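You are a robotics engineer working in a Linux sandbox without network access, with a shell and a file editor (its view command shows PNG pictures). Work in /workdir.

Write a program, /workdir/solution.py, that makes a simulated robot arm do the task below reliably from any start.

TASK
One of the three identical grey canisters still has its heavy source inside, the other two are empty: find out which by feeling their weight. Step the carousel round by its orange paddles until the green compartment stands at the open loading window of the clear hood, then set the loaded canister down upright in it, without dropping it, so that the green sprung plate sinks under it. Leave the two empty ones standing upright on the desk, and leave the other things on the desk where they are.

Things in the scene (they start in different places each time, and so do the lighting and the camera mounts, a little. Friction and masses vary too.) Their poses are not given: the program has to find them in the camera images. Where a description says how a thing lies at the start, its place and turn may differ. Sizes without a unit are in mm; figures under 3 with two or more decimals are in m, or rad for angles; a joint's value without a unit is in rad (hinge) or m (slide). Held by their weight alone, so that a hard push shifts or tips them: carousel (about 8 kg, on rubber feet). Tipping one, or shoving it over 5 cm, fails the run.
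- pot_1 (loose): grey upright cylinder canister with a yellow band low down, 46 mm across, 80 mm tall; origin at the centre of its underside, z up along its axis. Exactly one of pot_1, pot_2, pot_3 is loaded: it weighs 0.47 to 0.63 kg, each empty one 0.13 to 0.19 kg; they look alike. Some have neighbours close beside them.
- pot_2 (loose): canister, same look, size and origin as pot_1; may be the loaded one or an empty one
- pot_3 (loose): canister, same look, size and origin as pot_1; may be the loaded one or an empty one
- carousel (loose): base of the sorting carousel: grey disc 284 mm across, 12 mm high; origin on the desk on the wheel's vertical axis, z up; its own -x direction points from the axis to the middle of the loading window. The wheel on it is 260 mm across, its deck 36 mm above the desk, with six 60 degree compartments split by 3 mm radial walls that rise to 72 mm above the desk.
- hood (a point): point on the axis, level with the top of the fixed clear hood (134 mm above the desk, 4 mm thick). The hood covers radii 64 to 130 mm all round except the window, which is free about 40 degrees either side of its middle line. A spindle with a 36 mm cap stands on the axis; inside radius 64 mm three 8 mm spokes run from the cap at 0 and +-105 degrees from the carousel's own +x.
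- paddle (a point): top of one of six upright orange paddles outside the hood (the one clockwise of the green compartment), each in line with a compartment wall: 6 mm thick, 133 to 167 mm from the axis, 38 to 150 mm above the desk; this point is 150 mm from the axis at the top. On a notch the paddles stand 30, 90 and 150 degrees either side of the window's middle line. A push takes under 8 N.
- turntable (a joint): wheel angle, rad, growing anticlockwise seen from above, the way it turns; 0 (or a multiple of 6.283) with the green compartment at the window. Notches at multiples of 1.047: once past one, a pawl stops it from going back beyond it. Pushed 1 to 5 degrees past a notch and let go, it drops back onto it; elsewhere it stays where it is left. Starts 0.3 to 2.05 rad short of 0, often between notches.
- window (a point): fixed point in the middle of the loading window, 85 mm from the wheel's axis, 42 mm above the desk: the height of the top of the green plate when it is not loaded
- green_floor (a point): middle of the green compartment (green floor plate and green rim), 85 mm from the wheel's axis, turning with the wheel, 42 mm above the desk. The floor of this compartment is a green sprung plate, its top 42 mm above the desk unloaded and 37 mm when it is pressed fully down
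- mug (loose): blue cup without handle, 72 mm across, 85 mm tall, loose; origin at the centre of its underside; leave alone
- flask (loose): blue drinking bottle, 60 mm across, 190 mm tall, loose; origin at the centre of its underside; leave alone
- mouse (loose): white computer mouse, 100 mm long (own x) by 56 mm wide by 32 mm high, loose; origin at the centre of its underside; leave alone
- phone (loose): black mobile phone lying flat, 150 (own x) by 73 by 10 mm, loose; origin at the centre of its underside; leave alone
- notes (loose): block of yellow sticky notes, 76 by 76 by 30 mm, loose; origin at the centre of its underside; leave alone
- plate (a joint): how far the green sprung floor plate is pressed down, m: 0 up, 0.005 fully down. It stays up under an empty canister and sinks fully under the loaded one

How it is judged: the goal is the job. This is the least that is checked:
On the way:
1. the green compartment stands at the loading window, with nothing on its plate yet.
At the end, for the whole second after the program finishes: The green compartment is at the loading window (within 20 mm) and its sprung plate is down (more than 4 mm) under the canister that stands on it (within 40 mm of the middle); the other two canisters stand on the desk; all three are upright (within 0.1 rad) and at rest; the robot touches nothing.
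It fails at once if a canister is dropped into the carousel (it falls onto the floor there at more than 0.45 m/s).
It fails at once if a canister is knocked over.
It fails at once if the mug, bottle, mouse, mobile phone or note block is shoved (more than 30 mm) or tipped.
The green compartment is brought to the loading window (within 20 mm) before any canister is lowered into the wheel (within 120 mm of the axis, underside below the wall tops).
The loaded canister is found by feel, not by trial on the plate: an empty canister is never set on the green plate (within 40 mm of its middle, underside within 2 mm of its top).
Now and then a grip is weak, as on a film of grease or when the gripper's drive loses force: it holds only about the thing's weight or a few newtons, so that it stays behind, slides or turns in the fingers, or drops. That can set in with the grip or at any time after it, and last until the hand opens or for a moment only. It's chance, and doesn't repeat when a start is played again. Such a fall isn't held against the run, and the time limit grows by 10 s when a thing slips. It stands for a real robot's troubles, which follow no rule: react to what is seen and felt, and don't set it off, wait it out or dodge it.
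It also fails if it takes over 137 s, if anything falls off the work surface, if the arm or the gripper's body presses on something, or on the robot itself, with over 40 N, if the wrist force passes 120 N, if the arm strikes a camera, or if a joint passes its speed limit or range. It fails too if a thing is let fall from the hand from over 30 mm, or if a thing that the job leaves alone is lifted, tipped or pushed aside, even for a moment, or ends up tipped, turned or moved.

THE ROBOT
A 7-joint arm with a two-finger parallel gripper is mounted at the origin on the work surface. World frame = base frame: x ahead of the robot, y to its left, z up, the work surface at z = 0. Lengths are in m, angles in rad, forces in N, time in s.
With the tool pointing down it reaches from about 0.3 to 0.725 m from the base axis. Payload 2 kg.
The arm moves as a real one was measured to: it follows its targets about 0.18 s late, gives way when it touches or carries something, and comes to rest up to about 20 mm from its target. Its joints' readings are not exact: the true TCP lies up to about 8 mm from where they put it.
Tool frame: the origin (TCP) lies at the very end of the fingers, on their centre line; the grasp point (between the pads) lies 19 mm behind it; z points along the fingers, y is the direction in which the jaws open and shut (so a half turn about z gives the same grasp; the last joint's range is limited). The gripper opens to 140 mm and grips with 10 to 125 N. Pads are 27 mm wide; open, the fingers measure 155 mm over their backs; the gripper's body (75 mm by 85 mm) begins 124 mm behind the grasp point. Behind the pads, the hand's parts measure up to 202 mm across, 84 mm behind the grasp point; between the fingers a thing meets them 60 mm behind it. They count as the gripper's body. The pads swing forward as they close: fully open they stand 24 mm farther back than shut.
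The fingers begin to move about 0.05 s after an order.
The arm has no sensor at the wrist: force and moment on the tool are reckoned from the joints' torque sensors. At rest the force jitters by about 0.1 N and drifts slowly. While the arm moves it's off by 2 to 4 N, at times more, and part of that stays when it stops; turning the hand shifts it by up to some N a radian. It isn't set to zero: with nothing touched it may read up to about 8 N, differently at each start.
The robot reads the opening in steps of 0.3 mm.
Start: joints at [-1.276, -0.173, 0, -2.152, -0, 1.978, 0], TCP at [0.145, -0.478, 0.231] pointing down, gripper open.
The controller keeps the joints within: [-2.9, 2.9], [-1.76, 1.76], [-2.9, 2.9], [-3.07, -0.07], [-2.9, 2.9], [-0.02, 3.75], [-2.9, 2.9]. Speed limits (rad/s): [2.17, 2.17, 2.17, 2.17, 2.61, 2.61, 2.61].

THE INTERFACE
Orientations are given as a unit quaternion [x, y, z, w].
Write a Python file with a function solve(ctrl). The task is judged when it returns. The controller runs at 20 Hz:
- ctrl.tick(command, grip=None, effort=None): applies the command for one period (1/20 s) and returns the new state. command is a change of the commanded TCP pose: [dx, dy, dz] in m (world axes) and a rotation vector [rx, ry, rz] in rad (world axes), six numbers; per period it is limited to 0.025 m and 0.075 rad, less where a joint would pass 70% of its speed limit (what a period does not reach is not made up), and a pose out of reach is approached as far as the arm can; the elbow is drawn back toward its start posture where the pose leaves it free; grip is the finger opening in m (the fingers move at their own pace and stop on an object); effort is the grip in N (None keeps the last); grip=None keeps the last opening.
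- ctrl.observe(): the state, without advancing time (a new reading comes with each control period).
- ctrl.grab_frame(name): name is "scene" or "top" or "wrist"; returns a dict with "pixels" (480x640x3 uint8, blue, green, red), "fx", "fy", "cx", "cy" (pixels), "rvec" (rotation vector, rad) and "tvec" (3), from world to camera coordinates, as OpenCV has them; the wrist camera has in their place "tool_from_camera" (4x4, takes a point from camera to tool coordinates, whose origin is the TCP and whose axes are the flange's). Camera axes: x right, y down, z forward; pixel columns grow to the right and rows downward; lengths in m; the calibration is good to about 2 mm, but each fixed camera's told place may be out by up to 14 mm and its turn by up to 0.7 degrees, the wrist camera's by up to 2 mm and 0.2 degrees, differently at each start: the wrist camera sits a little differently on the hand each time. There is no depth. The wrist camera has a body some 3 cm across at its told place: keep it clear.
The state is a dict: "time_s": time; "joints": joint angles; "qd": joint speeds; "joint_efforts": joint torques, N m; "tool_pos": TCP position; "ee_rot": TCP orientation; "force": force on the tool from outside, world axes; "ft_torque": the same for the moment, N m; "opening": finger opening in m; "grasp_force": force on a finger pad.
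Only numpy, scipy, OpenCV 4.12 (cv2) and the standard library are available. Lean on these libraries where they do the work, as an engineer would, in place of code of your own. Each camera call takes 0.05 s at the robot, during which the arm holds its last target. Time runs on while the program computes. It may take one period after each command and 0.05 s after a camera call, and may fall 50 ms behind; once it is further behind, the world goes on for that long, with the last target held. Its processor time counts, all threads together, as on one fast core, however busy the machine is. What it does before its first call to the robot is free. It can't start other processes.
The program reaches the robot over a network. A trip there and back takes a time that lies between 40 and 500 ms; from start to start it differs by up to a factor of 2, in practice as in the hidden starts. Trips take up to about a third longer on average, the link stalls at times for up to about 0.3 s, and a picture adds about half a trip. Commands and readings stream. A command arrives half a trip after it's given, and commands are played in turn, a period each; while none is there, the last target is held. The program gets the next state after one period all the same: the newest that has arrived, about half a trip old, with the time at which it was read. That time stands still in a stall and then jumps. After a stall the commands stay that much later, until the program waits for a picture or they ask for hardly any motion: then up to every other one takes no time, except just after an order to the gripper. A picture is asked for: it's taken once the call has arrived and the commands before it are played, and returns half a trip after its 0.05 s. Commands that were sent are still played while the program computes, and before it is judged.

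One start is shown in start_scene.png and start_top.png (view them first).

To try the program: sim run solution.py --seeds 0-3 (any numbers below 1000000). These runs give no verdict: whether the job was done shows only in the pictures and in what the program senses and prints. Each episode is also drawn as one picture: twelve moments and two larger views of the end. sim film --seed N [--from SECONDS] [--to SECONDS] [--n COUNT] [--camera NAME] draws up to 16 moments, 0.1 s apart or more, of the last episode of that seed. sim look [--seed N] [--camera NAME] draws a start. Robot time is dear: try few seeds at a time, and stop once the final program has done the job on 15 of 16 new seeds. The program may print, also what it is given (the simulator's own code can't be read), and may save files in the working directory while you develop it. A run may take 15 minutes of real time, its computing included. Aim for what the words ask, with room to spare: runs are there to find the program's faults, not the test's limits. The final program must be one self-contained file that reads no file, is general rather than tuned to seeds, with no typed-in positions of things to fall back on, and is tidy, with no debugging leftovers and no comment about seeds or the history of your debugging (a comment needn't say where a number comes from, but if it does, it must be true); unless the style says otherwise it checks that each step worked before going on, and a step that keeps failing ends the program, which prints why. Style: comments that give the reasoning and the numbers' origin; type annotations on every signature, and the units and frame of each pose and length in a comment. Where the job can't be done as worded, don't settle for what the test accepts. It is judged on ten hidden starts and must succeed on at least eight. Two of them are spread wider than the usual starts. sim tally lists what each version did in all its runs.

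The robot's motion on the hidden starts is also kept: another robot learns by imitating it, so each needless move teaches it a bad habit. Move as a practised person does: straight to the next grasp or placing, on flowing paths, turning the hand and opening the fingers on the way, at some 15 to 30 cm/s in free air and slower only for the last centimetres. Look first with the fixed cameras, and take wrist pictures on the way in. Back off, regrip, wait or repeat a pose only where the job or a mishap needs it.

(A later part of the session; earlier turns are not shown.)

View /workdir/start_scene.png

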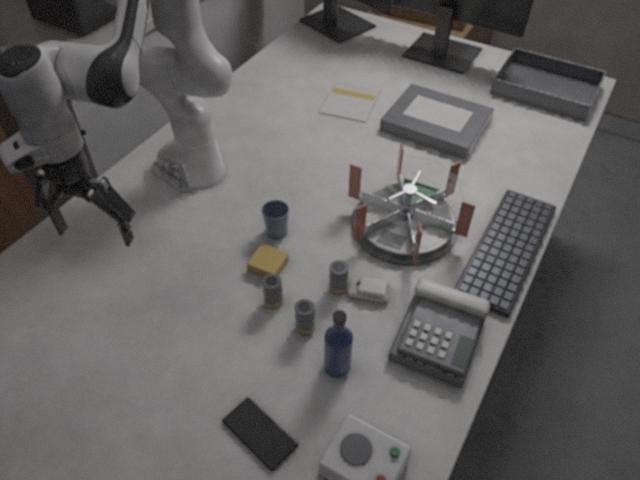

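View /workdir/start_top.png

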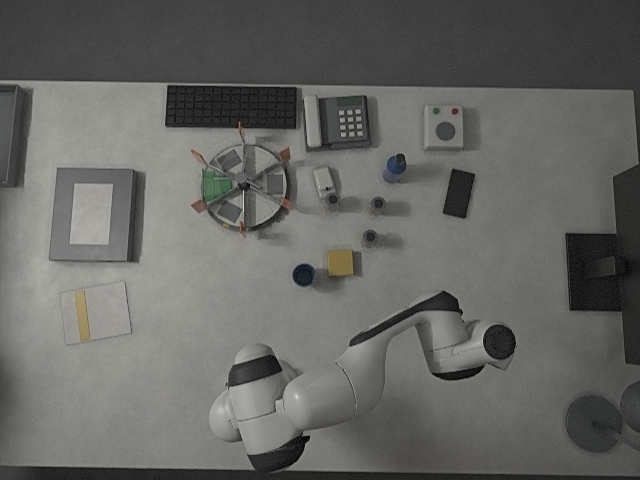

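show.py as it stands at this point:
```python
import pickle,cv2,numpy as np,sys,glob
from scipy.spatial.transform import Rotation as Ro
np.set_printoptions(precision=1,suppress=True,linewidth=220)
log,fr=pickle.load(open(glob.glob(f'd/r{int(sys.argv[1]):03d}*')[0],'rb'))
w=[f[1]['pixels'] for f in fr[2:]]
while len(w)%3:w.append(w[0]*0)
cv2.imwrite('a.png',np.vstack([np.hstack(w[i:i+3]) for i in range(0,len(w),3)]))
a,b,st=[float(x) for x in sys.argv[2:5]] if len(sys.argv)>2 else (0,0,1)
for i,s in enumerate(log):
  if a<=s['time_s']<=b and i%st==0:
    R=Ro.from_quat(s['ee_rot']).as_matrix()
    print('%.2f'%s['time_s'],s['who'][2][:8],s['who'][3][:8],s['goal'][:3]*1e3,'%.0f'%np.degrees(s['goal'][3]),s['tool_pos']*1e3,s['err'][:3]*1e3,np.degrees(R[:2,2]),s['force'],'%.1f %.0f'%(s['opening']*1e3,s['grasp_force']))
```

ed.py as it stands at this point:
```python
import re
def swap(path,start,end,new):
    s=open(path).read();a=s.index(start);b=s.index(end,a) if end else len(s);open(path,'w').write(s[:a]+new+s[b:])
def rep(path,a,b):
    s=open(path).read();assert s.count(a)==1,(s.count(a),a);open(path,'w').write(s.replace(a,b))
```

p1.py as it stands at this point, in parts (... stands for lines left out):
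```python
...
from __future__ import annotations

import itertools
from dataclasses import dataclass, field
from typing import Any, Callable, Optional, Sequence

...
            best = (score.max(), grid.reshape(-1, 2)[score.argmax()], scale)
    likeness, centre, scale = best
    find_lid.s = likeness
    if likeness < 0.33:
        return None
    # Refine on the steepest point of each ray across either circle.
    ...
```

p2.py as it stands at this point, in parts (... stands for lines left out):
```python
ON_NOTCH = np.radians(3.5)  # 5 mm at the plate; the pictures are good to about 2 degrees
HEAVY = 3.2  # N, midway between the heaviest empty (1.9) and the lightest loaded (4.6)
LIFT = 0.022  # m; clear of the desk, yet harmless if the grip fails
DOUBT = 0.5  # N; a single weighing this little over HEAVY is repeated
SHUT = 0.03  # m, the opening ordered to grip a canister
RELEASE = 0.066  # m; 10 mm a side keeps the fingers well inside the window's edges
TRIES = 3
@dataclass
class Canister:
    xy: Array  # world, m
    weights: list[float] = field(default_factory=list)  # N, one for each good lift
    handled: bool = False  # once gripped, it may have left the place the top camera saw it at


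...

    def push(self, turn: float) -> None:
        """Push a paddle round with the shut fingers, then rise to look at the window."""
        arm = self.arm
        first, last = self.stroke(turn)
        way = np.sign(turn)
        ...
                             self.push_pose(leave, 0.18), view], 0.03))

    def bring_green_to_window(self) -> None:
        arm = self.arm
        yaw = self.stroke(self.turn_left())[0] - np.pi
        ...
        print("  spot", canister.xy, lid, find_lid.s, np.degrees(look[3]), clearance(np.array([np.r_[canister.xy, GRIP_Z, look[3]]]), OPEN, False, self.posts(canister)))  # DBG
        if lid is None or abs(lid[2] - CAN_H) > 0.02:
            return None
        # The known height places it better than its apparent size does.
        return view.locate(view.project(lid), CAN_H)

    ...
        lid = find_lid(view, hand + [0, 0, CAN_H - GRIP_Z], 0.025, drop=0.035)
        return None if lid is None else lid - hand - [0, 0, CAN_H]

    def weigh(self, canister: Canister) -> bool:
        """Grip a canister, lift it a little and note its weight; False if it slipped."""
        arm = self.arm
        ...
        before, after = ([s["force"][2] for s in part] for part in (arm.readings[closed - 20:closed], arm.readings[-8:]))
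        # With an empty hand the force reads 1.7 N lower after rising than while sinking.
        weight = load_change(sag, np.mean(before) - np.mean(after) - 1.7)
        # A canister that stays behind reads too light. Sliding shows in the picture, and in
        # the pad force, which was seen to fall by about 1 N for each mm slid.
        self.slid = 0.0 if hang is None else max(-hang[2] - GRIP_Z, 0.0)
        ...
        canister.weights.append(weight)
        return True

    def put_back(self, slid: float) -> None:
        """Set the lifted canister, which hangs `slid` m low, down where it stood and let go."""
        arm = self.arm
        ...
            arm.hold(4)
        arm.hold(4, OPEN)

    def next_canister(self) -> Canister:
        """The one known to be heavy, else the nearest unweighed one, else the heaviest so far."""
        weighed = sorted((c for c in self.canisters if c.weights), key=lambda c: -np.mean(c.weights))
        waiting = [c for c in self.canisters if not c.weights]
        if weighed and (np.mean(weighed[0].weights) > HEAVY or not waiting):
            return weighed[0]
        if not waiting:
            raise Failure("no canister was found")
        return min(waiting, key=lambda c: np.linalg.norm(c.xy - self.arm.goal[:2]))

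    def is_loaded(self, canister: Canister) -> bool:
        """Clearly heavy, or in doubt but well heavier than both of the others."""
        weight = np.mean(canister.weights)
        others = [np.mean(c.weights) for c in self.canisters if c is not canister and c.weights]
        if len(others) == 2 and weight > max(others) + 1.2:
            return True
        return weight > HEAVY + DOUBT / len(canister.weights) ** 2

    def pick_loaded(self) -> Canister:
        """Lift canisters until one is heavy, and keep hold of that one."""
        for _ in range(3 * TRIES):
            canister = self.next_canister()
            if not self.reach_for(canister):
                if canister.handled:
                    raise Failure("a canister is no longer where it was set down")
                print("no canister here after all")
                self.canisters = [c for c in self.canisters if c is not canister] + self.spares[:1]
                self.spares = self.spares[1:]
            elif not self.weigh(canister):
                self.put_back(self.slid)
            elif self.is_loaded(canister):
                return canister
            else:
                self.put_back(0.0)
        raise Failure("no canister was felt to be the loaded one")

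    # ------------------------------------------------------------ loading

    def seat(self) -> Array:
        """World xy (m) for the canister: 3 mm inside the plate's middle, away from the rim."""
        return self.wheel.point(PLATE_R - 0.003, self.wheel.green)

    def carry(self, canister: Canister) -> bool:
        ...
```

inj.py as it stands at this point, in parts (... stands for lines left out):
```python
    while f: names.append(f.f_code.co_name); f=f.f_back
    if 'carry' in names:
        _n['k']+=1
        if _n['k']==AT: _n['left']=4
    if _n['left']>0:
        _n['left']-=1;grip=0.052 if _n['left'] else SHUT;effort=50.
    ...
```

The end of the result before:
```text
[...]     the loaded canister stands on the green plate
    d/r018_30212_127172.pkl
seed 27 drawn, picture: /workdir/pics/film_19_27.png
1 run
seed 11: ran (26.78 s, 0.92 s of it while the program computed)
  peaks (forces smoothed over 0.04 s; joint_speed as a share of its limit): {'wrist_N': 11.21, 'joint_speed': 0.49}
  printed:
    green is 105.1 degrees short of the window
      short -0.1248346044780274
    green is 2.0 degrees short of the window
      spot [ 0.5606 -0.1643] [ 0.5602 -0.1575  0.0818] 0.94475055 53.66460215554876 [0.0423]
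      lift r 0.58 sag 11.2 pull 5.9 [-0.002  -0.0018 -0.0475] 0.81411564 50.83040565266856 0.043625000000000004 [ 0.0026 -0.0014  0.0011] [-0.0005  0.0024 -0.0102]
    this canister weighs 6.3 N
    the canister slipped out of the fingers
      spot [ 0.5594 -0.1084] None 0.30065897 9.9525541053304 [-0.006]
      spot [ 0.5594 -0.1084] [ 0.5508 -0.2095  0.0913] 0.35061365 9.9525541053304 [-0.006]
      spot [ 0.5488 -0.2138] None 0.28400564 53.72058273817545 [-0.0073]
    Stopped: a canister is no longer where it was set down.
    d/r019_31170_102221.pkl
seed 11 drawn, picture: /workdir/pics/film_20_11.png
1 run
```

```bash
cd /workdir; python3 show.py 19; sim tally | tail -4
```

View /workdir/a.png

```text
version 7, dev.py: 6 runs, on seeds 11,16,28,34,39,71; peak wrist force 16 N, highest fall 0 mm, largest shift of a thing to be left alone 0 mm
version 8, dev_a.py: 1 runs, on seeds 27; peak wrist force 8 N, highest fall 6 mm, largest shift of a thing to be left alone 0 mm
version 9, dev_b.py: 1 runs, on seeds 11; peak wrist force 11 N, highest fall 138 mm, largest shift of a thing to be left alone 29 mm
The program as it stands hasn't run.
```

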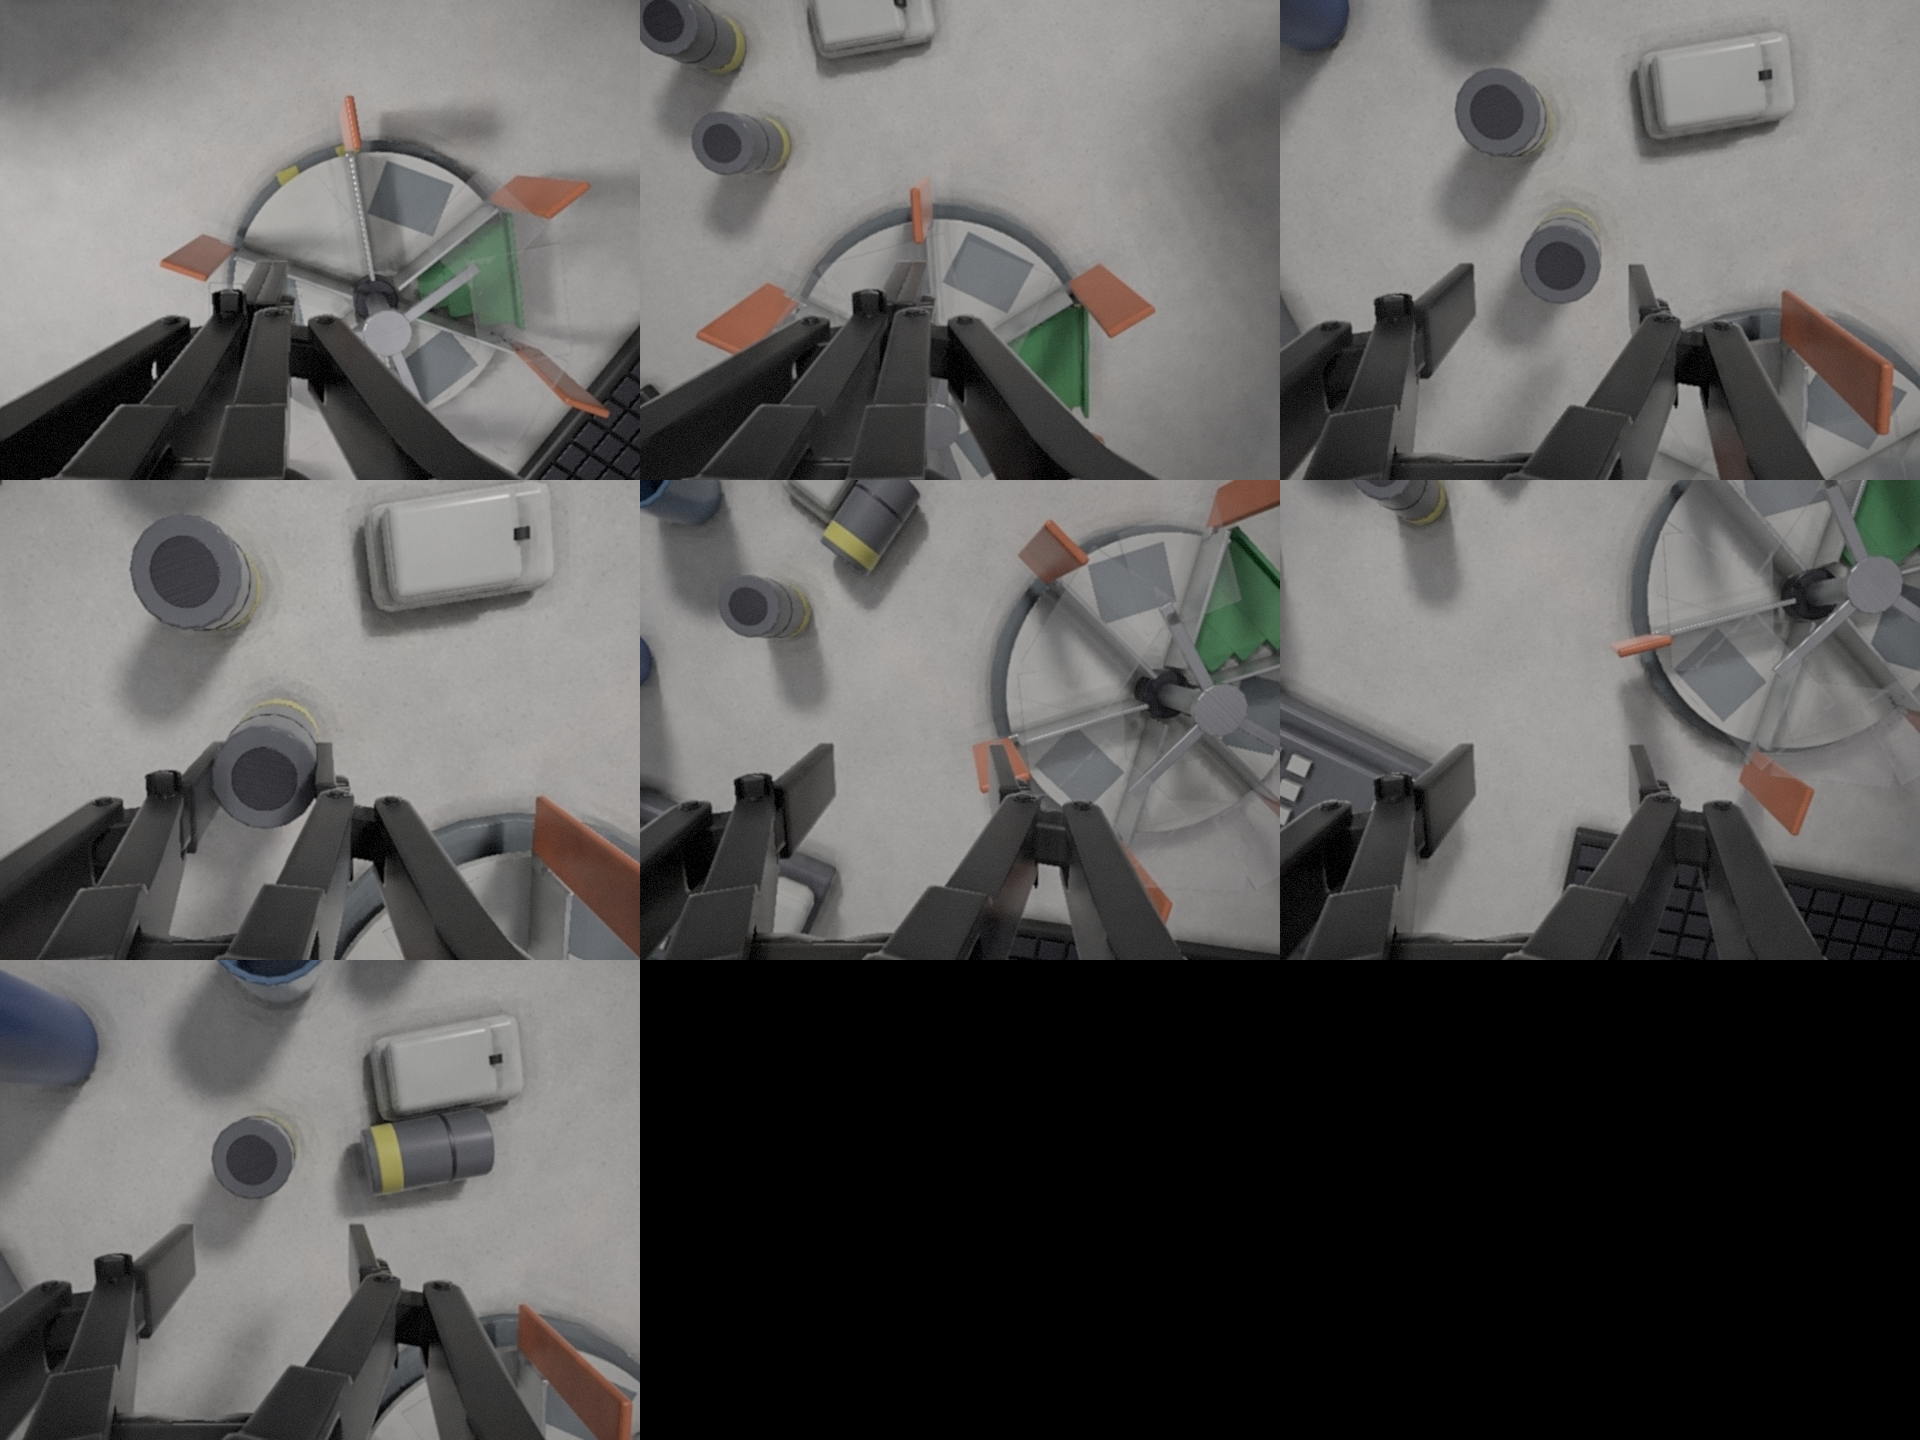

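```bash
cd /workdir; cat > e10.py <<'E'
from ed import *
rep('p1.py',"if likeness < 0.33:","if likeness < 0.42:  # true ones score 0.55 or more, clutter up to 0.35")
rep('p1.py',"import dataclass, field","import dataclass")
f='p2.py'
rep(f,"    weights: list[float] = field(default_factory=list)  # N, one for each good lift\n","    top: float = CAN_H  # m, world height of its top as the wrist camera judges it\n    weight: Optional[float] = None  # N\n    lifts: int = 0\n")
rep(f,"DOUBT = 0.5  # N; a single weighing this little over HEAVY is repeated\n","EMPTY = (0.7, 2.7)  # N, an empty one's 1.3 to 1.9 with the error of weighing\n")
rep(f,"        # The known height places it better","        canister.top = float(lid[2])\n        # The known height places it better")
swap(f,"    def weigh(","        arm = self.arm",'''    def weigh(self, canister: Canister) -> tuple[float, float]:
        """Grip a canister and lift it a little; its weight (N) and how far it slid (m)."""
''')
swap(f,"        # A canister that stays","    def put_back",'''        slid = 0.0 if hang is None else canister.top - CAN_H - lowest["tool_pos"][2] - hang[2]
        print("  lift r %.2f sag %.1f pull %.1f slid %.1f" % (np.linalg.norm(canister.xy), sag * 1e3, np.mean(before) - np.mean(after) - 1.7, slid * 1e3), hang, find_lid.s, arm.state["grasp_force"], arm.readings[closed]["tool_pos"] - np.r_[canister.xy, GRIP_Z])  # DBG
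        return weight, max(float(slid), 0.0)

''')
swap(f,"    def next_canister","    # ------------------------------------------------------------ loading",'''    def next_canister(self) -> Canister:
        """The one known to be heavy, else the nearest one not yet weighed."""
        for canister in self.canisters:
            if canister.weight is not None and canister.weight > HEAVY:
                return canister
        if all(c.weight is not None for c in self.canisters):
            print("none felt heavy; weighing them again")
            for canister in self.canisters:
                canister.weight = None
        waiting = [c for c in self.canisters if c.weight is None]
        if not waiting:
            raise Failure("no canister was found")
        return min(waiting, key=lambda c: np.linalg.norm(c.xy - self.arm.goal[:2]))

    def pick_loaded(self) -> Canister:
        """Lift canisters until one is heavy, and keep hold of that one."""
        for _ in range(3 * TRIES):
            canister = self.next_canister()
            if not self.reach_for(canister):
                if canister.handled:
                    raise Failure("a canister is no longer where it was set down")
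                print("no canister here after all")
                self.canisters = [c for c in self.canisters if c is not canister] + self.spares[:1]
                self.spares = self.spares[1:]
                continue
            weight, slid = self.weigh(canister)
            canister.lifts += 1
            # One that stays on the desk in a weak grip reads too light, so the grip must be sound.
            if not self.holding() or slid > 0.01 or self.arm.state["grasp_force"] < 0.85 * GRIP_FORCE:
                print("the canister slipped; gripping it afresh")
            elif canister.lifts == 1 and not (EMPTY[0] < weight < EMPTY[1] or weight > HEAVY + 0.6):
                print(f"{weight:.1f} N is neither empty nor loaded; weighing it again")
            else:
                print(f"this canister weighs {weight:.1f} N")
                canister.weight = weight
                if weight > HEAVY:
                    return canister
            self.put_back(slid if slid > 0.005 else 0.0)
        raise Failure("no canister was felt to be the loaded one")

''')
E
python3 e10.py; sed -i "s/_n\['left'\]=4/_n['left']=9/" inj.py; cat p1.py p2.py wrap.py > dev.py; (cat dev.py inj.py; echo AT=1) > dev_a.py; sim run dev_a.py --seeds 27| grep -v "cands\|votes"; cat p1.py p2.py | grep -v "# DBG" | grep -v "^ *\(fit_paddles.p\|find_lid.s\|find_lid.flat\) = " > solution.py; cat solution.py
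```

```text
seed 27: ran (30.58 s, 0.6 s of it while the program computed)
  peaks (forces smoothed over 0.04 s; joint_speed as a share of its limit): {'wrist_N': 8.44, 'joint_speed': 0.34}
  printed:
    green is 24.0 degrees short of the window
      short 0.6335422759466768
    green is -0.3 degrees short of the window
      spot [ 0.4556 -0.102 ] [ 0.4528 -0.0967  0.0795] 0.8941048 37.375246754406575 [0.0359]
      lift r 0.46 sag 10.7 pull 6.6 slid -0.9 [ 0.0006  0.0024 -0.043 ] 0.72355366 50.00820370623842 [-0.0016 -0.0027 -0.0025]
    this canister weighs 6.2 N
    the canister slipped out of the fingers
      spot [ 0.4482 -0.0979] [ 0.4456 -0.0984  0.0736] 0.90758026 36.04154814982385 [0.0372]
      spot [ 0.445  -0.0983] [ 0.4455 -0.0962  0.0788] 0.8981719 32.54485709520251 [0.0381]
      lift r 0.46 sag 10.5 pull 5.7 slid -1.8 [ 0.0013  0.0025 -0.0464] 0.69927734 50.09494540237938 [-0.0023  0.0003  0.0009]
    this canister weighs 6.0 N
      over [ 0.0018  0.0023 -0.0471] [0.0018 0.0032] -0.6078428335146111 50.08197238028515
      down 7.075828879582643 7.037085985155415 [0.0016 0.     0.0014]
      end [ 0.0005 -0.0007 -0.0014] 0.84250546
    the loaded canister stands on the green plate
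    d/r020_32402_127172.pkl
seed 27 drawn, picture: /workdir/pics/film_21_27.png
1 run
"""Find the loaded canister by weight and stand it in the carousel's green compartment.

Plan: map the desk with the fixed cameras, push the wheel round until green is at the
window, lift the canisters one by one until one feels heavy, and carry that one in.

Lengths are in m, angles in rad, forces in N. Positions are in the world (robot base)
frame unless a comment says otherwise. A "pose" is [x, y, z, yaw] of the TCP with the
fingers pointing down; yaw is the heading of the tool's x axis.
"""
from __future__ import annotations

import itertools
from dataclasses import dataclass
from typing import Any, Callable, Optional, Sequence

import cv2
import numpy as np
from scipy.ndimage import grey_opening, map_coordinates, maximum_filter
from scipy.optimize import least_squares
from scipy.spatial.transform import Rotation

Array = np.ndarray

# Sizes from the task description, in m.
CAN_R, CAN_H = 0.023, 0.080
PADDLE_R, PADDLE_TOP, PADDLE_FOOT = 0.150, 0.150, 0.038
PLATE_R, PLATE_DOWN = 0.085, 0.037
STEP = np.pi / 3  # rad from one notch to the next
# Sizes measured in wrist pictures.
LID_R, RIM_R = 0.014, 0.0222  # m, the dark disc on top of a canister and the top's edge
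MARK_R, MARK_Z = 0.135, 0.013  # m, the two yellow marks on the carousel's base
MARK_ANGLE = 0.22  # rad, each mark's offset from the window's middle line
# Blue parts as (height, radius) rings, in m.
MUG_SHAPE = ((0.0, 0.031), (0.085, 0.036))
BOTTLE_SHAPE = ((0.0, 0.030), (0.125, 0.030), (0.160, 0.013))


class Failure(Exception):
    """A step that cannot be made to work; the text says why."""


def wrap(angle: Any, period: float = 2 * np.pi) -> Any:
    """The angle (rad) brought within half a period of zero."""
    return (angle + period / 2) % period - period / 2


def unit(angle: Any) -> Array:
    """Horizontal unit vector(s) with the given heading (rad)."""
    return np.stack([np.cos(angle), np.sin(angle)], axis=-1)


def heading(vector: Array) -> Any:
    """Heading (rad) of the horizontal part of a vector or of an array of them."""
    return np.arctan2(vector[..., 1], vector[..., 0])


def at_height(xy: Array, z: float) -> Array:
    """World points (m) above the desk positions xy."""
    return np.concatenate([xy, np.full(xy.shape[:-1] + (1,), z)], axis=-1)


# ---------------------------------------------------------------- vision


def paddle_mask(orange: Array) -> Array:
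    """Mask of the paddles, from a map of how orange each pixel is.

    Their tops always measure over 0.15, but glare can bring a side down to 0.07, so faint
    orange counts where it joins strong orange. A third of the nearby peak marks the edge.
    """
    faint = orange > np.maximum(0.05, cv2.dilate(orange, np.ones((3, 3))) / 3)
    _, parts = cv2.connectedComponents(faint.astype(np.uint8))
    return (np.isin(parts, np.unique(parts[orange > 0.15])) & faint).astype(np.uint8)


class View:
    """One picture, with its camera's pose in the world and maps of its colours."""

    def __init__(self, frame: dict, state: Optional[dict] = None) -> None:
        """A wrist frame needs the state the arm was in when it was taken."""
        self.focal = np.array([frame["fx"], frame["fy"]])  # px
        self.middle = np.array([frame["cx"], frame["cy"]])  # px
        # rotation: world from camera axes; origin: the camera's place, m.
        if state is None:
            self.rotation = cv2.Rodrigues(np.asarray(frame["rvec"], float))[0].T
            self.origin = -self.rotation @ np.ravel(frame["tvec"])
            self.clear_rows = len(frame["pixels"])
        else:
            tool = Rotation.from_quat(state["ee_rot"]).as_matrix()
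            mount = np.asarray(frame["tool_from_camera"])
            self.rotation = tool @ mount[:3, :3]
            self.origin = state["tool_pos"] + tool @ mount[:3, 3]
            self.clear_rows = 255  # the fingers reach into the picture below this row
        # The grey desk fills most of every picture, so its colour shows the light's tint.
        pixels = frame["pixels"].astype(np.float32)
        sample = pixels[::8, ::8].reshape(-1, 3)
        level = sample.sum(axis=1)
        desk = np.median(sample[level >= np.median(level)], axis=0)
        pixels /= desk
        self.grey = cv2.cvtColor(pixels, cv2.COLOR_BGR2GRAY)  # the lit desk is about 1
        b, g, r = cv2.split(cv2.GaussianBlur(pixels, (0, 0), 0.7))
        # Dividing by brightness removes shading; the 0.15 damps the noise of dark pixels.
        scale = 1 / ((b + g + r) / 3 + 0.15)
        self.orange = paddle_mask((r - g - 0.3 * np.maximum(g - b, 0)) * scale)
        self.yellow = (np.minimum(r, g) - b - 0.6 * np.abs(r - g)) * scale
        self.green = (g - np.maximum(r, b)) * scale
        self.blue = (b - r) * scale

    def project(self, points: Array) -> Array:
        """Pixels of world points (m)."""
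        local = (points - self.origin) @ self.rotation
        return local[..., :2] / local[..., 2:] * self.focal + self.middle

    def locate(self, pixels: Array, z: float) -> Array:
        """World xy (m) of pixels that show something at height z."""
        rays = at_height((pixels - self.middle) / self.focal, 1.0) @ self.rotation.T
        return self.origin[:2] + rays[..., :2] * (z - self.origin[2]) / rays[..., 2:]

    def sample(self, image: Array, points: Array, outside: float = 0.0) -> Array:
        """Values of one of the maps at world points (m)."""
        px = self.project(points)
        return map_coordinates(image, [px[..., 1], px[..., 0]], order=1, cval=outside)

    def shift(self, offset: Array) -> None:
        """Correct the camera's told place by a horizontal offset (m)."""
        self.origin = self.origin + np.r_[offset, 0.0]


def desk_grid(cell: float) -> Array:
    """World xy (m) of a grid over the part of the desk in front of the arm."""
    return np.stack(np.meshgrid(np.arange(0.1, 0.95, cell), np.arange(-0.8, 0.8, cell),
                                indexing="ij"), axis=-1)


@dataclass
class Carousel:
    axis: Array  # world xy, m
    green: float  # world heading of the green compartment's middle, rad
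    window: float = 0.0  # world heading of the window's middle line, rad

    def point(self, radius: float, angle: Any) -> Array:
        """World xy (m) at a distance from the axis, along a world heading."""
        return self.axis + radius * unit(angle)

    def paddles(self) -> Array:
        """World headings of the six paddles, rad."""
        return self.green + STEP * (np.arange(6) + 0.5)

    def corners(self) -> Array:
        """World corners (m) of the six paddles, shape (6, 8, 3), less 1 mm for rounded edges."""
        box = np.array(list(itertools.product(
            (0.134, 0.166), (-0.002, 0.002), (PADDLE_FOOT + 0.001, PADDLE_TOP - 0.001))))
        turns = Rotation.from_euler("z", self.paddles()).as_matrix()
        return box @ turns.transpose(0, 2, 1) + np.r_[self.axis, 0.0]


def fit_paddles(view: View, guess: Carousel, reach: float) -> Optional[Carousel]:
    """Fit the wheel to the outlines of its paddles, from a guess up to `reach` m off."""
    contours, _ = cv2.findContours(view.orange, cv2.RETR_EXTERNAL, cv2.CHAIN_APPROX_NONE)
    contours = [c[:, 0] for c in contours if len(c) >= 12]
    if not contours:
        return None
    edge = np.vstack(contours).astype(float)
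    edge = edge[(edge > 2).all(axis=1) & (edge < np.array(view.grey.shape[::-1]) - 3).all(axis=1)]
    edge = edge[::max(1, len(edge) // 400)]
    px_size = np.linalg.norm(view.origin - np.r_[guess.axis, 0.1]) / view.focal[0]  # m

    def corners(p: Array) -> Array:
        # p[3] is the error of the camera's height, which scales the picture.
        return view.project(Carousel(p[:2], p[2]).corners() + [0.0, 0.0, p[3]])

    def distances(p: Array, hulls: list, points: Array) -> Array:
        """Signed distance (px) of each point from the nearest paddle's outline."""
        found = []
        for c, hull in zip(corners(p), hulls):
            side = c[np.roll(hull, -1)] - c[hull]
            normal = side[:, ::-1] * [1, -1] / (np.linalg.norm(side, axis=1)[:, None] + 1e-9)
            found.append((points @ normal.T - (c[hull] * normal).sum(axis=1)).max(axis=1))
        return np.min(found, axis=0) - p[4]  # p[4]: how far the colour bleeds, px

    p = np.r_[guess.axis, guess.green, 0.0, 0.0]
    for gate in (reach / px_size + 3, 0.3 * reach / px_size + 2, 2.5):
        hulls = [cv2.convexHull(c.astype(np.float32), returnPoints=False).ravel() for c in corners(p)]
        points = edge[np.abs(distances(p, hulls, edge)) < gate]
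        if len(points) < 40:
            return None
        p = least_squares(lambda q: np.r_[distances(q, hulls, points), q[3] / 0.004, q[4]], p,
                          loss="soft_l1", f_scale=gate / 4, max_nfev=8,
                          x_scale=[px_size, px_size, px_size / PADDLE_R, 4 * px_size, 1]).x
    miss = np.abs(distances(p, hulls, edge))
    if np.sum(miss < 2.5) < 0.5 * np.sum(miss < 15):
        return None
    return Carousel(p[:2], p[2], guess.window)


def find_carousel(view: View, guess: Optional[Carousel] = None) -> Optional[Carousel]:
    """Find the wheel as orange uprights on a hexagon; given a guess, only look near that.

    Without a guess the green floor settles which compartment is which. With one, the
    wheel is taken to be less than half a step from it.
    """
    cell = 0.005  # m
    grid = desk_grid(cell)
    mask = cv2.GaussianBlur(view.orange.astype(np.float32), (0, 0), 1.5)
    upright = np.mean([view.sample(mask, at_height(grid, z)) for z in (0.05, 0.08, 0.11, 0.14)], axis=0)
    if guess is None:
        greens, allowed = np.linspace(0, STEP, 20, endpoint=False), 1.0
    else:
        # The top camera's 14 mm and 0.7 degrees come to under 50 mm on the desk.
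        greens, allowed = [guess.green], np.linalg.norm(grid - guess.axis, axis=-1) < 0.055
    best = (0.0, Carousel(grid[0, 0], 0.0))
    for green in greens:
        shifts = np.round(PADDLE_R * unit(green + STEP * (np.arange(6) + 0.5)) / cell).astype(int)
        score = allowed * sum(np.roll(upright, -shift, axis=(0, 1)) for shift in shifts)
        if score.max() > best[0]:
            best = (score.max(), Carousel(grid.reshape(-1, 2)[score.argmax()], green))
    wheel = fit_paddles(view, best[1], 0.012)
    if wheel is not None and guess is None:
        middles = wheel.green + STEP * np.arange(6)
        patch = np.stack([wheel.point(r, middles + a) for r in (0.07, 0.085, 0.1) for a in (-0.2, 0, 0.2)])
        wheel.green = middles[view.sample(view.green, at_height(patch, 0.042)).mean(axis=0).argmax()]
    return wheel


def find_turned_wheel(view: View, guess: Carousel) -> Optional[Carousel]:
    """Find the wheel's angle after a push, its axis being known."""
    greens = guess.green + np.radians(np.arange(-30, 30))
    spots = guess.point(PADDLE_R, greens[:, None] + STEP * (np.arange(6) + 0.5))
    mask = cv2.GaussianBlur(view.orange.astype(np.float32), (0, 0), 3)
    score = sum(view.sample(mask, at_height(spots, z)).sum(axis=1) for z in (0.05, 0.08, 0.11, 0.14))
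    return fit_paddles(view, Carousel(guess.axis, greens[score.argmax()]), 0.01)


HEADINGS = np.radians(np.arange(0.0, 360.0, 0.25))


def window_votes(view: View, wheel: Carousel) -> Array:
    """Evidence for each of HEADINGS being the window's, from the two yellow marks.

    Yellow where a mark should be counts for it and bare base against it. A place hidden
    by a paddle, the wheel or the fingers, or out of the picture, counts neither way.
    """
    ring = at_height(np.stack([wheel.point(MARK_R + d, HEADINGS) for d in (-0.002, 0.0, 0.002)]), MARK_Z)
    hidden = np.zeros(view.grey.shape, np.float32)
    for c in view.project(wheel.corners()):
        cv2.fillConvexPoly(hidden, cv2.convexHull(np.round(c).astype(np.int32)), 1.0)
    deck = view.project(at_height(wheel.point(0.129, HEADINGS[::20]), 0.036))
    cv2.fillConvexPoly(hidden, np.round(deck).astype(np.int32), 1.0)
    hidden[view.clear_rows:] = 1.0
    seen = 1 - view.sample(cv2.dilate(hidden, np.ones((3, 3))), ring, 1.0)
    yellow = np.maximum(view.sample(view.yellow, ring), -0.04)
    yellow -= grey_opening(yellow, (1, 72), mode="wrap")  # keeps only spots under 18 degrees long
    vote = (seen * (np.clip(yellow / 0.12, 0, 1) - 0.3)).mean(axis=0)
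    # A mark spans about 0.12 rad; tapered weights put the peak on its middle.
    offsets = np.arange(-16, 17)
    weights = np.hanning(len(offsets)) / np.hanning(len(offsets)).sum()
    vote = sum(w * np.roll(vote, o) for w, o in zip(weights, offsets))
    half = int(round(MARK_ANGLE / HEADINGS[1]))
    return np.roll(vote, half) + np.roll(vote, -half)


def lid_likeness(top: View, grid: Array) -> Array:
    """How much each place of a desk grid (m) looks like a lid from above, 0 to 1.

    A lid shows as a sharp round step in brightness or, in glare, just as a dark circle.
    Only what a smooth dip, such as a shadow, cannot explain is matched against those two.
    """
    flat = np.log(top.sample(top.grey, at_height(grid, CAN_H), 1.0) + 0.05)
    local = grid[:27, :27] - grid[13, 13]
    radius = np.linalg.norm(local, axis=-1)
    inside = radius < 0.0195
    past_edge = (radius[inside] - LID_R) / 0.0015
    basis, triangle = np.linalg.qr(np.c_[np.ones(inside.sum()), local[inside], radius[inside] ** 2,
                                         np.tanh(past_edge), -np.exp(-past_edge ** 2 / 2)])
    parts = []
    for column in (basis * np.sign(np.diag(triangle))).T:
        kernel = np.zeros(radius.shape, np.float32)
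        kernel[inside] = column
        parts.append(cv2.filter2D(flat, -1, kernel))
    *smooth, step, circle = parts
    detail = cv2.filter2D(flat ** 2, -1, inside.astype(np.float32)) - sum(p ** 2 for p in smooth)
< truncated lines 303-801 >
...    first, last = self.stroke(turn)
        way = np.sign(turn)
        above = self.push_pose(first, PADDLE_TOP + 0.045)
        end = last + (turn > 0) * PUSH_LEAD / PUSH_R
        arc = [self.push_pose(a) for a in np.linspace(first, end, int(abs(end - first) / 0.1) + 2)]
        path = np.vstack([rounded([arm.goal, above, arc[0]], 0.04)[:-1],
                          rounded([self.push_pose(first, PUSH_Z + 0.015)] + arc, 0.01)])
        self.travel(path, 0.0, speed=0.18, slow_end=0.025, bump=30.0)
        for _ in range(TRIES):
            arm.catch_up()
            short = wrap(last - heading(arm.pose()[:2] - self.wheel.axis))
            if way * short < PAST_NOTCH + np.radians(0.5):
                break
            # The notch resists more than was allowed for.
            end += 0.8 * short
            self.travel(np.array([arm.goal, self.push_pose(end)]), speed=0.05, adapt=FROZEN)
        # Ease off the paddle while rising, and lean in so that the camera has three in view.
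        leave = last - way * 0.012 / PUSH_R
        view = np.r_[self.wheel.point(0.125, leave), 0.205, leave - np.pi]
        self.travel(rounded([arm.goal, self.push_pose(leave, PUSH_Z + 0.015),
                             self.push_pose(leave, 0.18), view], 0.03))

    def bring_green_to_window(self) -> None:
        arm = self.arm
        yaw = self.stroke(self.turn_left())[0] - np.pi
        # The map may still be 50 mm out, so cross above even the bottle.
        self.travel(rounded([arm.goal, (arm.goal + self.window_view_pose(yaw, 0.3)) / 2,
                             self.window_view_pose(yaw, 0.24)], 0.3), 0.0)
        self.measure_wheel(0.0, first=True)
        for _ in range(TRIES + 1):
            turn = self.turn_left()
            if abs(turn) < ON_NOTCH:
                return
            # Going back, stop short of the pawl: the wheel drops onto the notch by itself.
            self.push(min(turn + PAST_NOTCH, 2.4))
            self.measure_wheel(min(turn, 2.4))
        if abs(self.turn_left()) > 2 * ON_NOTCH:
            raise Failure("the green compartment could not be brought to the window")

    # ------------------------------------------------------------ weighing

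    def grasp_yaw(self, canister: Canister) -> float:
        """Hand heading (rad) with the most room at the canister and the least turning."""
        yaws = heading(canister.xy) + np.radians(np.arange(-130, 131, 5))
        poses = np.c_[np.tile(np.r_[canister.xy, GRIP_Z], (len(yaws), 1)), yaws]
        lack = np.maximum(MARGIN - clearance(poses, OPEN, False, self.posts(canister)), 0)
        # Things not on the map: the share of each finger's landing place that is not bare desk.
        along, beside = unit(yaws)[:, None], unit(yaws + np.pi / 2)[:, None]
        feet = np.concatenate([canister.xy + a * along + b * beside for a in (-0.018, 0, 0.018)
                               for b in (-0.06, -0.05, -0.04, 0.04, 0.05, 0.06)], axis=1)
        grey = self.top.sample(self.top.grey, at_height(feet, 0.04), 1.0)
        clutter = np.clip(np.abs(np.log(grey / np.median(grey) + 0.01)) / 0.6, 0, 1).mean(axis=1)
        turning = np.abs(yaws - self.arm.goal[3]) + 0.4 * np.abs(yaws - wrap(self.wheel.window - np.pi))
        return float(yaws[(200 * lack + 3 * clutter + turning).argmin()])

    def sight(self, canister: Canister, look: Array, doubt: float) -> Optional[Array]:
        """Go to the pose `look`; the canister's world xy (m), if within `doubt` m of its mapped place."""
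        arm = self.arm
        straight_up = np.linalg.norm((look - arm.goal)[[0, 1, 3]] * [1, 1, YAW_LEVER]) < 0.02
        self.travel(np.array([arm.goal, look]) if straight_up
                    else route(arm.goal, look, OPEN, False, self.posts(), floor=0.13), OPEN)
        view = arm.picture("wrist", SETTLE, adapt=FREE)
        others = [c.xy for c in self.canisters if c is not canister]
        lid = find_lid(view, np.r_[canister.xy, CAN_H], doubt, not_at=others)
        if lid is None or abs(lid[2] - CAN_H) > 0.02:
            return None
        canister.top = float(lid[2])
        # The known height places it better than its apparent size does.
        return view.locate(view.project(lid), CAN_H)

    def reach_for(self, canister: Canister) -> bool:
        """Bring the open fingers down round a canister; False if there is none."""
        arm = self.arm
        for _ in range(TRIES):
            yaw = self.grasp_yaw(canister)
            # Look from as low as the map's remaining error allows beside the tall things.
            looks = np.array([np.r_[canister.xy, z, yaw] for z in np.arange(0.12, 0.23, 0.015)])
            roomy = clearance(looks, OPEN, False, self.posts(canister)) > 0.018
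            xy = self.sight(canister, looks[roomy.argmax() if roomy.any() else -1], 0.03)
            if xy is None:
                return False
            if not canister.handled:
                self.shift_map(xy - canister.xy)
            canister.xy, canister.handled = xy, True
            path = rounded([arm.goal, np.r_[xy, CAN_H + 0.015, yaw], np.r_[xy, GRIP_Z, yaw]], 0.02)
            if arm.follow(path, speed=0.15, slow_end=0.01, adapt=SIDEWAYS):
                arm.hold(3, adapt=SIDEWAYS)
                return True
        raise Failure("the fingers keep meeting something on the way down to a canister")

    def holding(self) -> bool:
        """Whether a canister is between the pads."""
        return abs(self.arm.state["opening"] - 2 * CAN_R) < 0.008

    def hang(self, view: View) -> Optional[Array]:
        """Offset (m, world axes) of the held canister's underside from the TCP, if it is seen."""
        hand = self.arm.pose()[:3]
        lid = find_lid(view, hand + [0, 0, CAN_H - GRIP_Z], 0.025, drop=0.035)
        return None if lid is None else lid - hand - [0, 0, CAN_H]

    def weigh(self, canister: Canister) -> tuple[float, float]:
        """Grip a canister and lift it a little; its weight (N) and how far it slid (m)."""
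        arm = self.arm
        # Readings come a round trip late, so the way down shows at this index.
        closed = len(arm.readings) + arm.delay
        arm.hold(8, SHUT)
        self.travel(np.array([arm.goal, arm.goal + [0, 0, LIFT, 0]]), speed=0.05, adapt=FROZEN)
        arm.hold(arm.delay + 2)
        hang = self.hang(arm.picture("wrist"))
        lowest = min(arm.readings[closed - 2:closed + 8], key=lambda s: s["tool_pos"][2])
        sag = arm.sag(arm.state) - (arm.sag(lowest) - LIFT)
        before, after = ([s["force"][2] for s in part] for part in (arm.readings[closed - 20:closed], arm.readings[-8:]))
        # With an empty hand the force reads 1.7 N lower after rising than while sinking.
        weight = load_change(sag, np.mean(before) - np.mean(after) - 1.7)
        slid = 0.0 if hang is None else canister.top - CAN_H - lowest["tool_pos"][2] - hang[2]
        return weight, max(float(slid), 0.0)

    def put_back(self, slid: float) -> None:
        """Set the lifted canister, which hangs `slid` m low, down where it stood and let go."""
        arm = self.arm
        down = np.r_[arm.goal[:2], min(GRIP_Z - 0.002 + slid, arm.goal[2] - 0.004), arm.goal[3]]
        if self.holding():
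            arm.follow(np.array([arm.goal, down]), speed=0.06, adapt=FROZEN)
            arm.hold(4)
        arm.hold(4, OPEN)

    def next_canister(self) -> Canister:
        """The one known to be heavy, else the nearest one not yet weighed."""
        for canister in self.canisters:
            if canister.weight is not None and canister.weight > HEAVY:
                return canister
        if all(c.weight is not None for c in self.canisters):
            print("none felt heavy; weighing them again")
            for canister in self.canisters:
                canister.weight = None
        waiting = [c for c in self.canisters if c.weight is None]
        if not waiting:
            raise Failure("no canister was found")
        return min(waiting, key=lambda c: np.linalg.norm(c.xy - self.arm.goal[:2]))

    def pick_loaded(self) -> Canister:
        """Lift canisters until one is heavy, and keep hold of that one."""
        for _ in range(3 * TRIES):
            canister = self.next_canister()
            if not self.reach_for(canister):
                if canister.handled:
                    raise Failure("a canister is no longer where it was set down")
                print("no canister here after all")
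                self.canisters = [c for c in self.canisters if c is not canister] + self.spares[:1]
                self.spares = self.spares[1:]
                continue
            weight, slid = self.weigh(canister)
            canister.lifts += 1
            # One that stays on the desk in a weak grip reads too light, so the grip must be sound.
            if not self.holding() or slid > 0.01 or self.arm.state["grasp_force"] < 0.85 * GRIP_FORCE:
                print("the canister slipped; gripping it afresh")
            elif canister.lifts == 1 and not (EMPTY[0] < weight < EMPTY[1] or weight > HEAVY + 0.6):
                print(f"{weight:.1f} N is neither empty nor loaded; weighing it again")
            else:
                print(f"this canister weighs {weight:.1f} N")
                canister.weight = weight
                if weight > HEAVY:
                    return canister
            self.put_back(slid if slid > 0.005 else 0.0)
        raise Failure("no canister was felt to be the loaded one")

    # ------------------------------------------------------------ loading

    def seat(self) -> Array:
        """World xy (m) for the canister: 3 mm inside the plate's middle, away from the rim."""
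        return self.wheel.point(PLATE_R - 0.003, self.wheel.green)

    def carry(self, canister: Canister) -> bool:
        """Take the held canister to above the plate; False if it was lost on the way."""
        over = np.r_[self.seat(), 0.135, wrap(self.wheel.green - np.pi)]
        gate = self.wheel.point(0.21, self.wheel.window)
        path = route(self.arm.goal, over, 2 * CAN_R, True, self.posts(canister), floor=0.17, gate=gate)
        if not self.arm.follow(path, stop=lambda: not self.holding()) and self.holding():
            raise Failure("the canister met something unseen on its way")
        return self.holding()

    def set_down(self) -> bool:
        """Lower the canister until the plate bears it, and let go; False if it was lost first."""
        arm = self.arm
        for _ in range(TRIES):
            view = arm.picture("wrist", SETTLE, adapt=FREE)
            if not self.holding():
                return False
            self.wheel = fit_paddles(view, self.wheel, 0.008) or self.wheel
            hang = self.hang(view)
            hang = np.array([0, 0, -GRIP_Z]) if hang is None else hang
            start, carrying, sag = arm.goal, arm.force(10)[2], arm.sag(arm.state)
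            xy, rest = self.seat() - hang[:2], PLATE_DOWN - hang[2]
            # Aim 11 mm low: the arm springs up by about 10 mm as the plate takes the weight.
            path = rounded([start, np.r_[xy, start[2] - 0.02, start[3]], np.r_[xy, rest - 0.011, start[3]]], 0.02)
            for _ in range(4):
                arm.follow(path, speed=0.12, slow_end=0.025, adapt=SIDEWAYS, stop=lambda: not self.holding())
                arm.catch_up()
                relief = -load_change(arm.sag(arm.state) - sag, carrying - arm.force()[2])
                borne = relief > HEAVY + 0.5
                if borne or not self.holding():
                    break
                path = np.array([arm.goal, arm.goal - [0, 0, 0.005, 0]])
            if not self.holding():
                return False
            if borne and arm.pose()[2] > rest + 0.012:
                # Stopped high: it has either slid in the fingers or come down on a wall.
                hang = self.hang(arm.picture("wrist"))
                borne = hang is not None and arm.pose()[2] + hang[2] < PLATE_DOWN + 0.015
            if borne:
                arm.hold(5, RELEASE)
                return True
            self.travel(np.array([arm.goal, start]))
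        raise Failure("the canister does not come to rest on the plate")

    def stands_on_plate(self) -> bool:
        """Draw the fingers up out of the window and look for the canister's top there."""
        arm = self.arm
        z, yaw = max(arm.goal[2], 0.175), arm.goal[3]
        self.travel(rounded([arm.goal, np.r_[arm.goal[:2], z, yaw], np.r_[self.seat(), z, yaw]], 0.02),
                    RELEASE, slow_start=0.003)
        top = np.r_[self.seat(), PLATE_DOWN + CAN_H]
        lid = find_lid(arm.picture("wrist", SETTLE), top, 0.03)
        return lid is not None and abs(lid[2] - top[2]) < 0.015

    def fall_place(self) -> Array:
        """World xy (m) where a canister that has just left the fingers should have landed."""
        readings = self.arm.readings
        last = max(i for i, s in enumerate(readings)
                   if abs(s["opening"] - 2 * CAN_R) < 0.004 and s["grasp_force"] > 1)
        now, before = readings[last], readings[last - 3]
        velocity = (now["tool_pos"] - before["tool_pos"]) / max(now["time_s"] - before["time_s"], DT)
        fall_time = np.sqrt(2 * max(now["tool_pos"][2] - CAN_H, 0.0) / 9.81)
        return (now["tool_pos"] + velocity * fall_time)[:2]

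    def find_dropped(self, canister: Canister) -> None:
        """Map the loaded canister afresh, searching round the place where it fell."""
        yaw = self.arm.goal[3]
        # The fingers hide what lies beyond them, so stand off; the second look sees farther.
        for ahead in (0.04, 0.12):
            xy = canister.xy + ahead * unit(yaw)
            xy = unit(heading(xy)) * np.clip(np.linalg.norm(xy), 0.32, 0.69)
            found = self.sight(canister, np.r_[xy, 0.225, yaw], 0.11)
            if found is not None:
                canister.xy = found
                return
        raise Failure("the loaded canister is not on the plate, nor standing on the desk where it fell")

    def load(self) -> None:
        """Find the loaded canister and stand it on the plate, fetching it again if it slips out."""
        for _ in range(TRIES + 1):
            canister = self.pick_loaded()
            if self.carry(canister) and self.set_down():
                canister.xy = self.seat()
            else:
                print("the canister slipped out of the fingers")
                canister.xy = self.fall_place()
            if np.linalg.norm(canister.xy - self.seat()) < 0.06 and self.stands_on_plate():
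                print("the loaded canister stands on the green plate")
                return
            self.find_dropped(canister)
        raise Failure("the loaded canister keeps slipping")


def solve(ctrl: Any) -> None:
    try:
        job = Job(ctrl)
        job.bring_green_to_window()
        job.load()
    except Failure as reason:
        print(f"Stopped: {reason}.")
```

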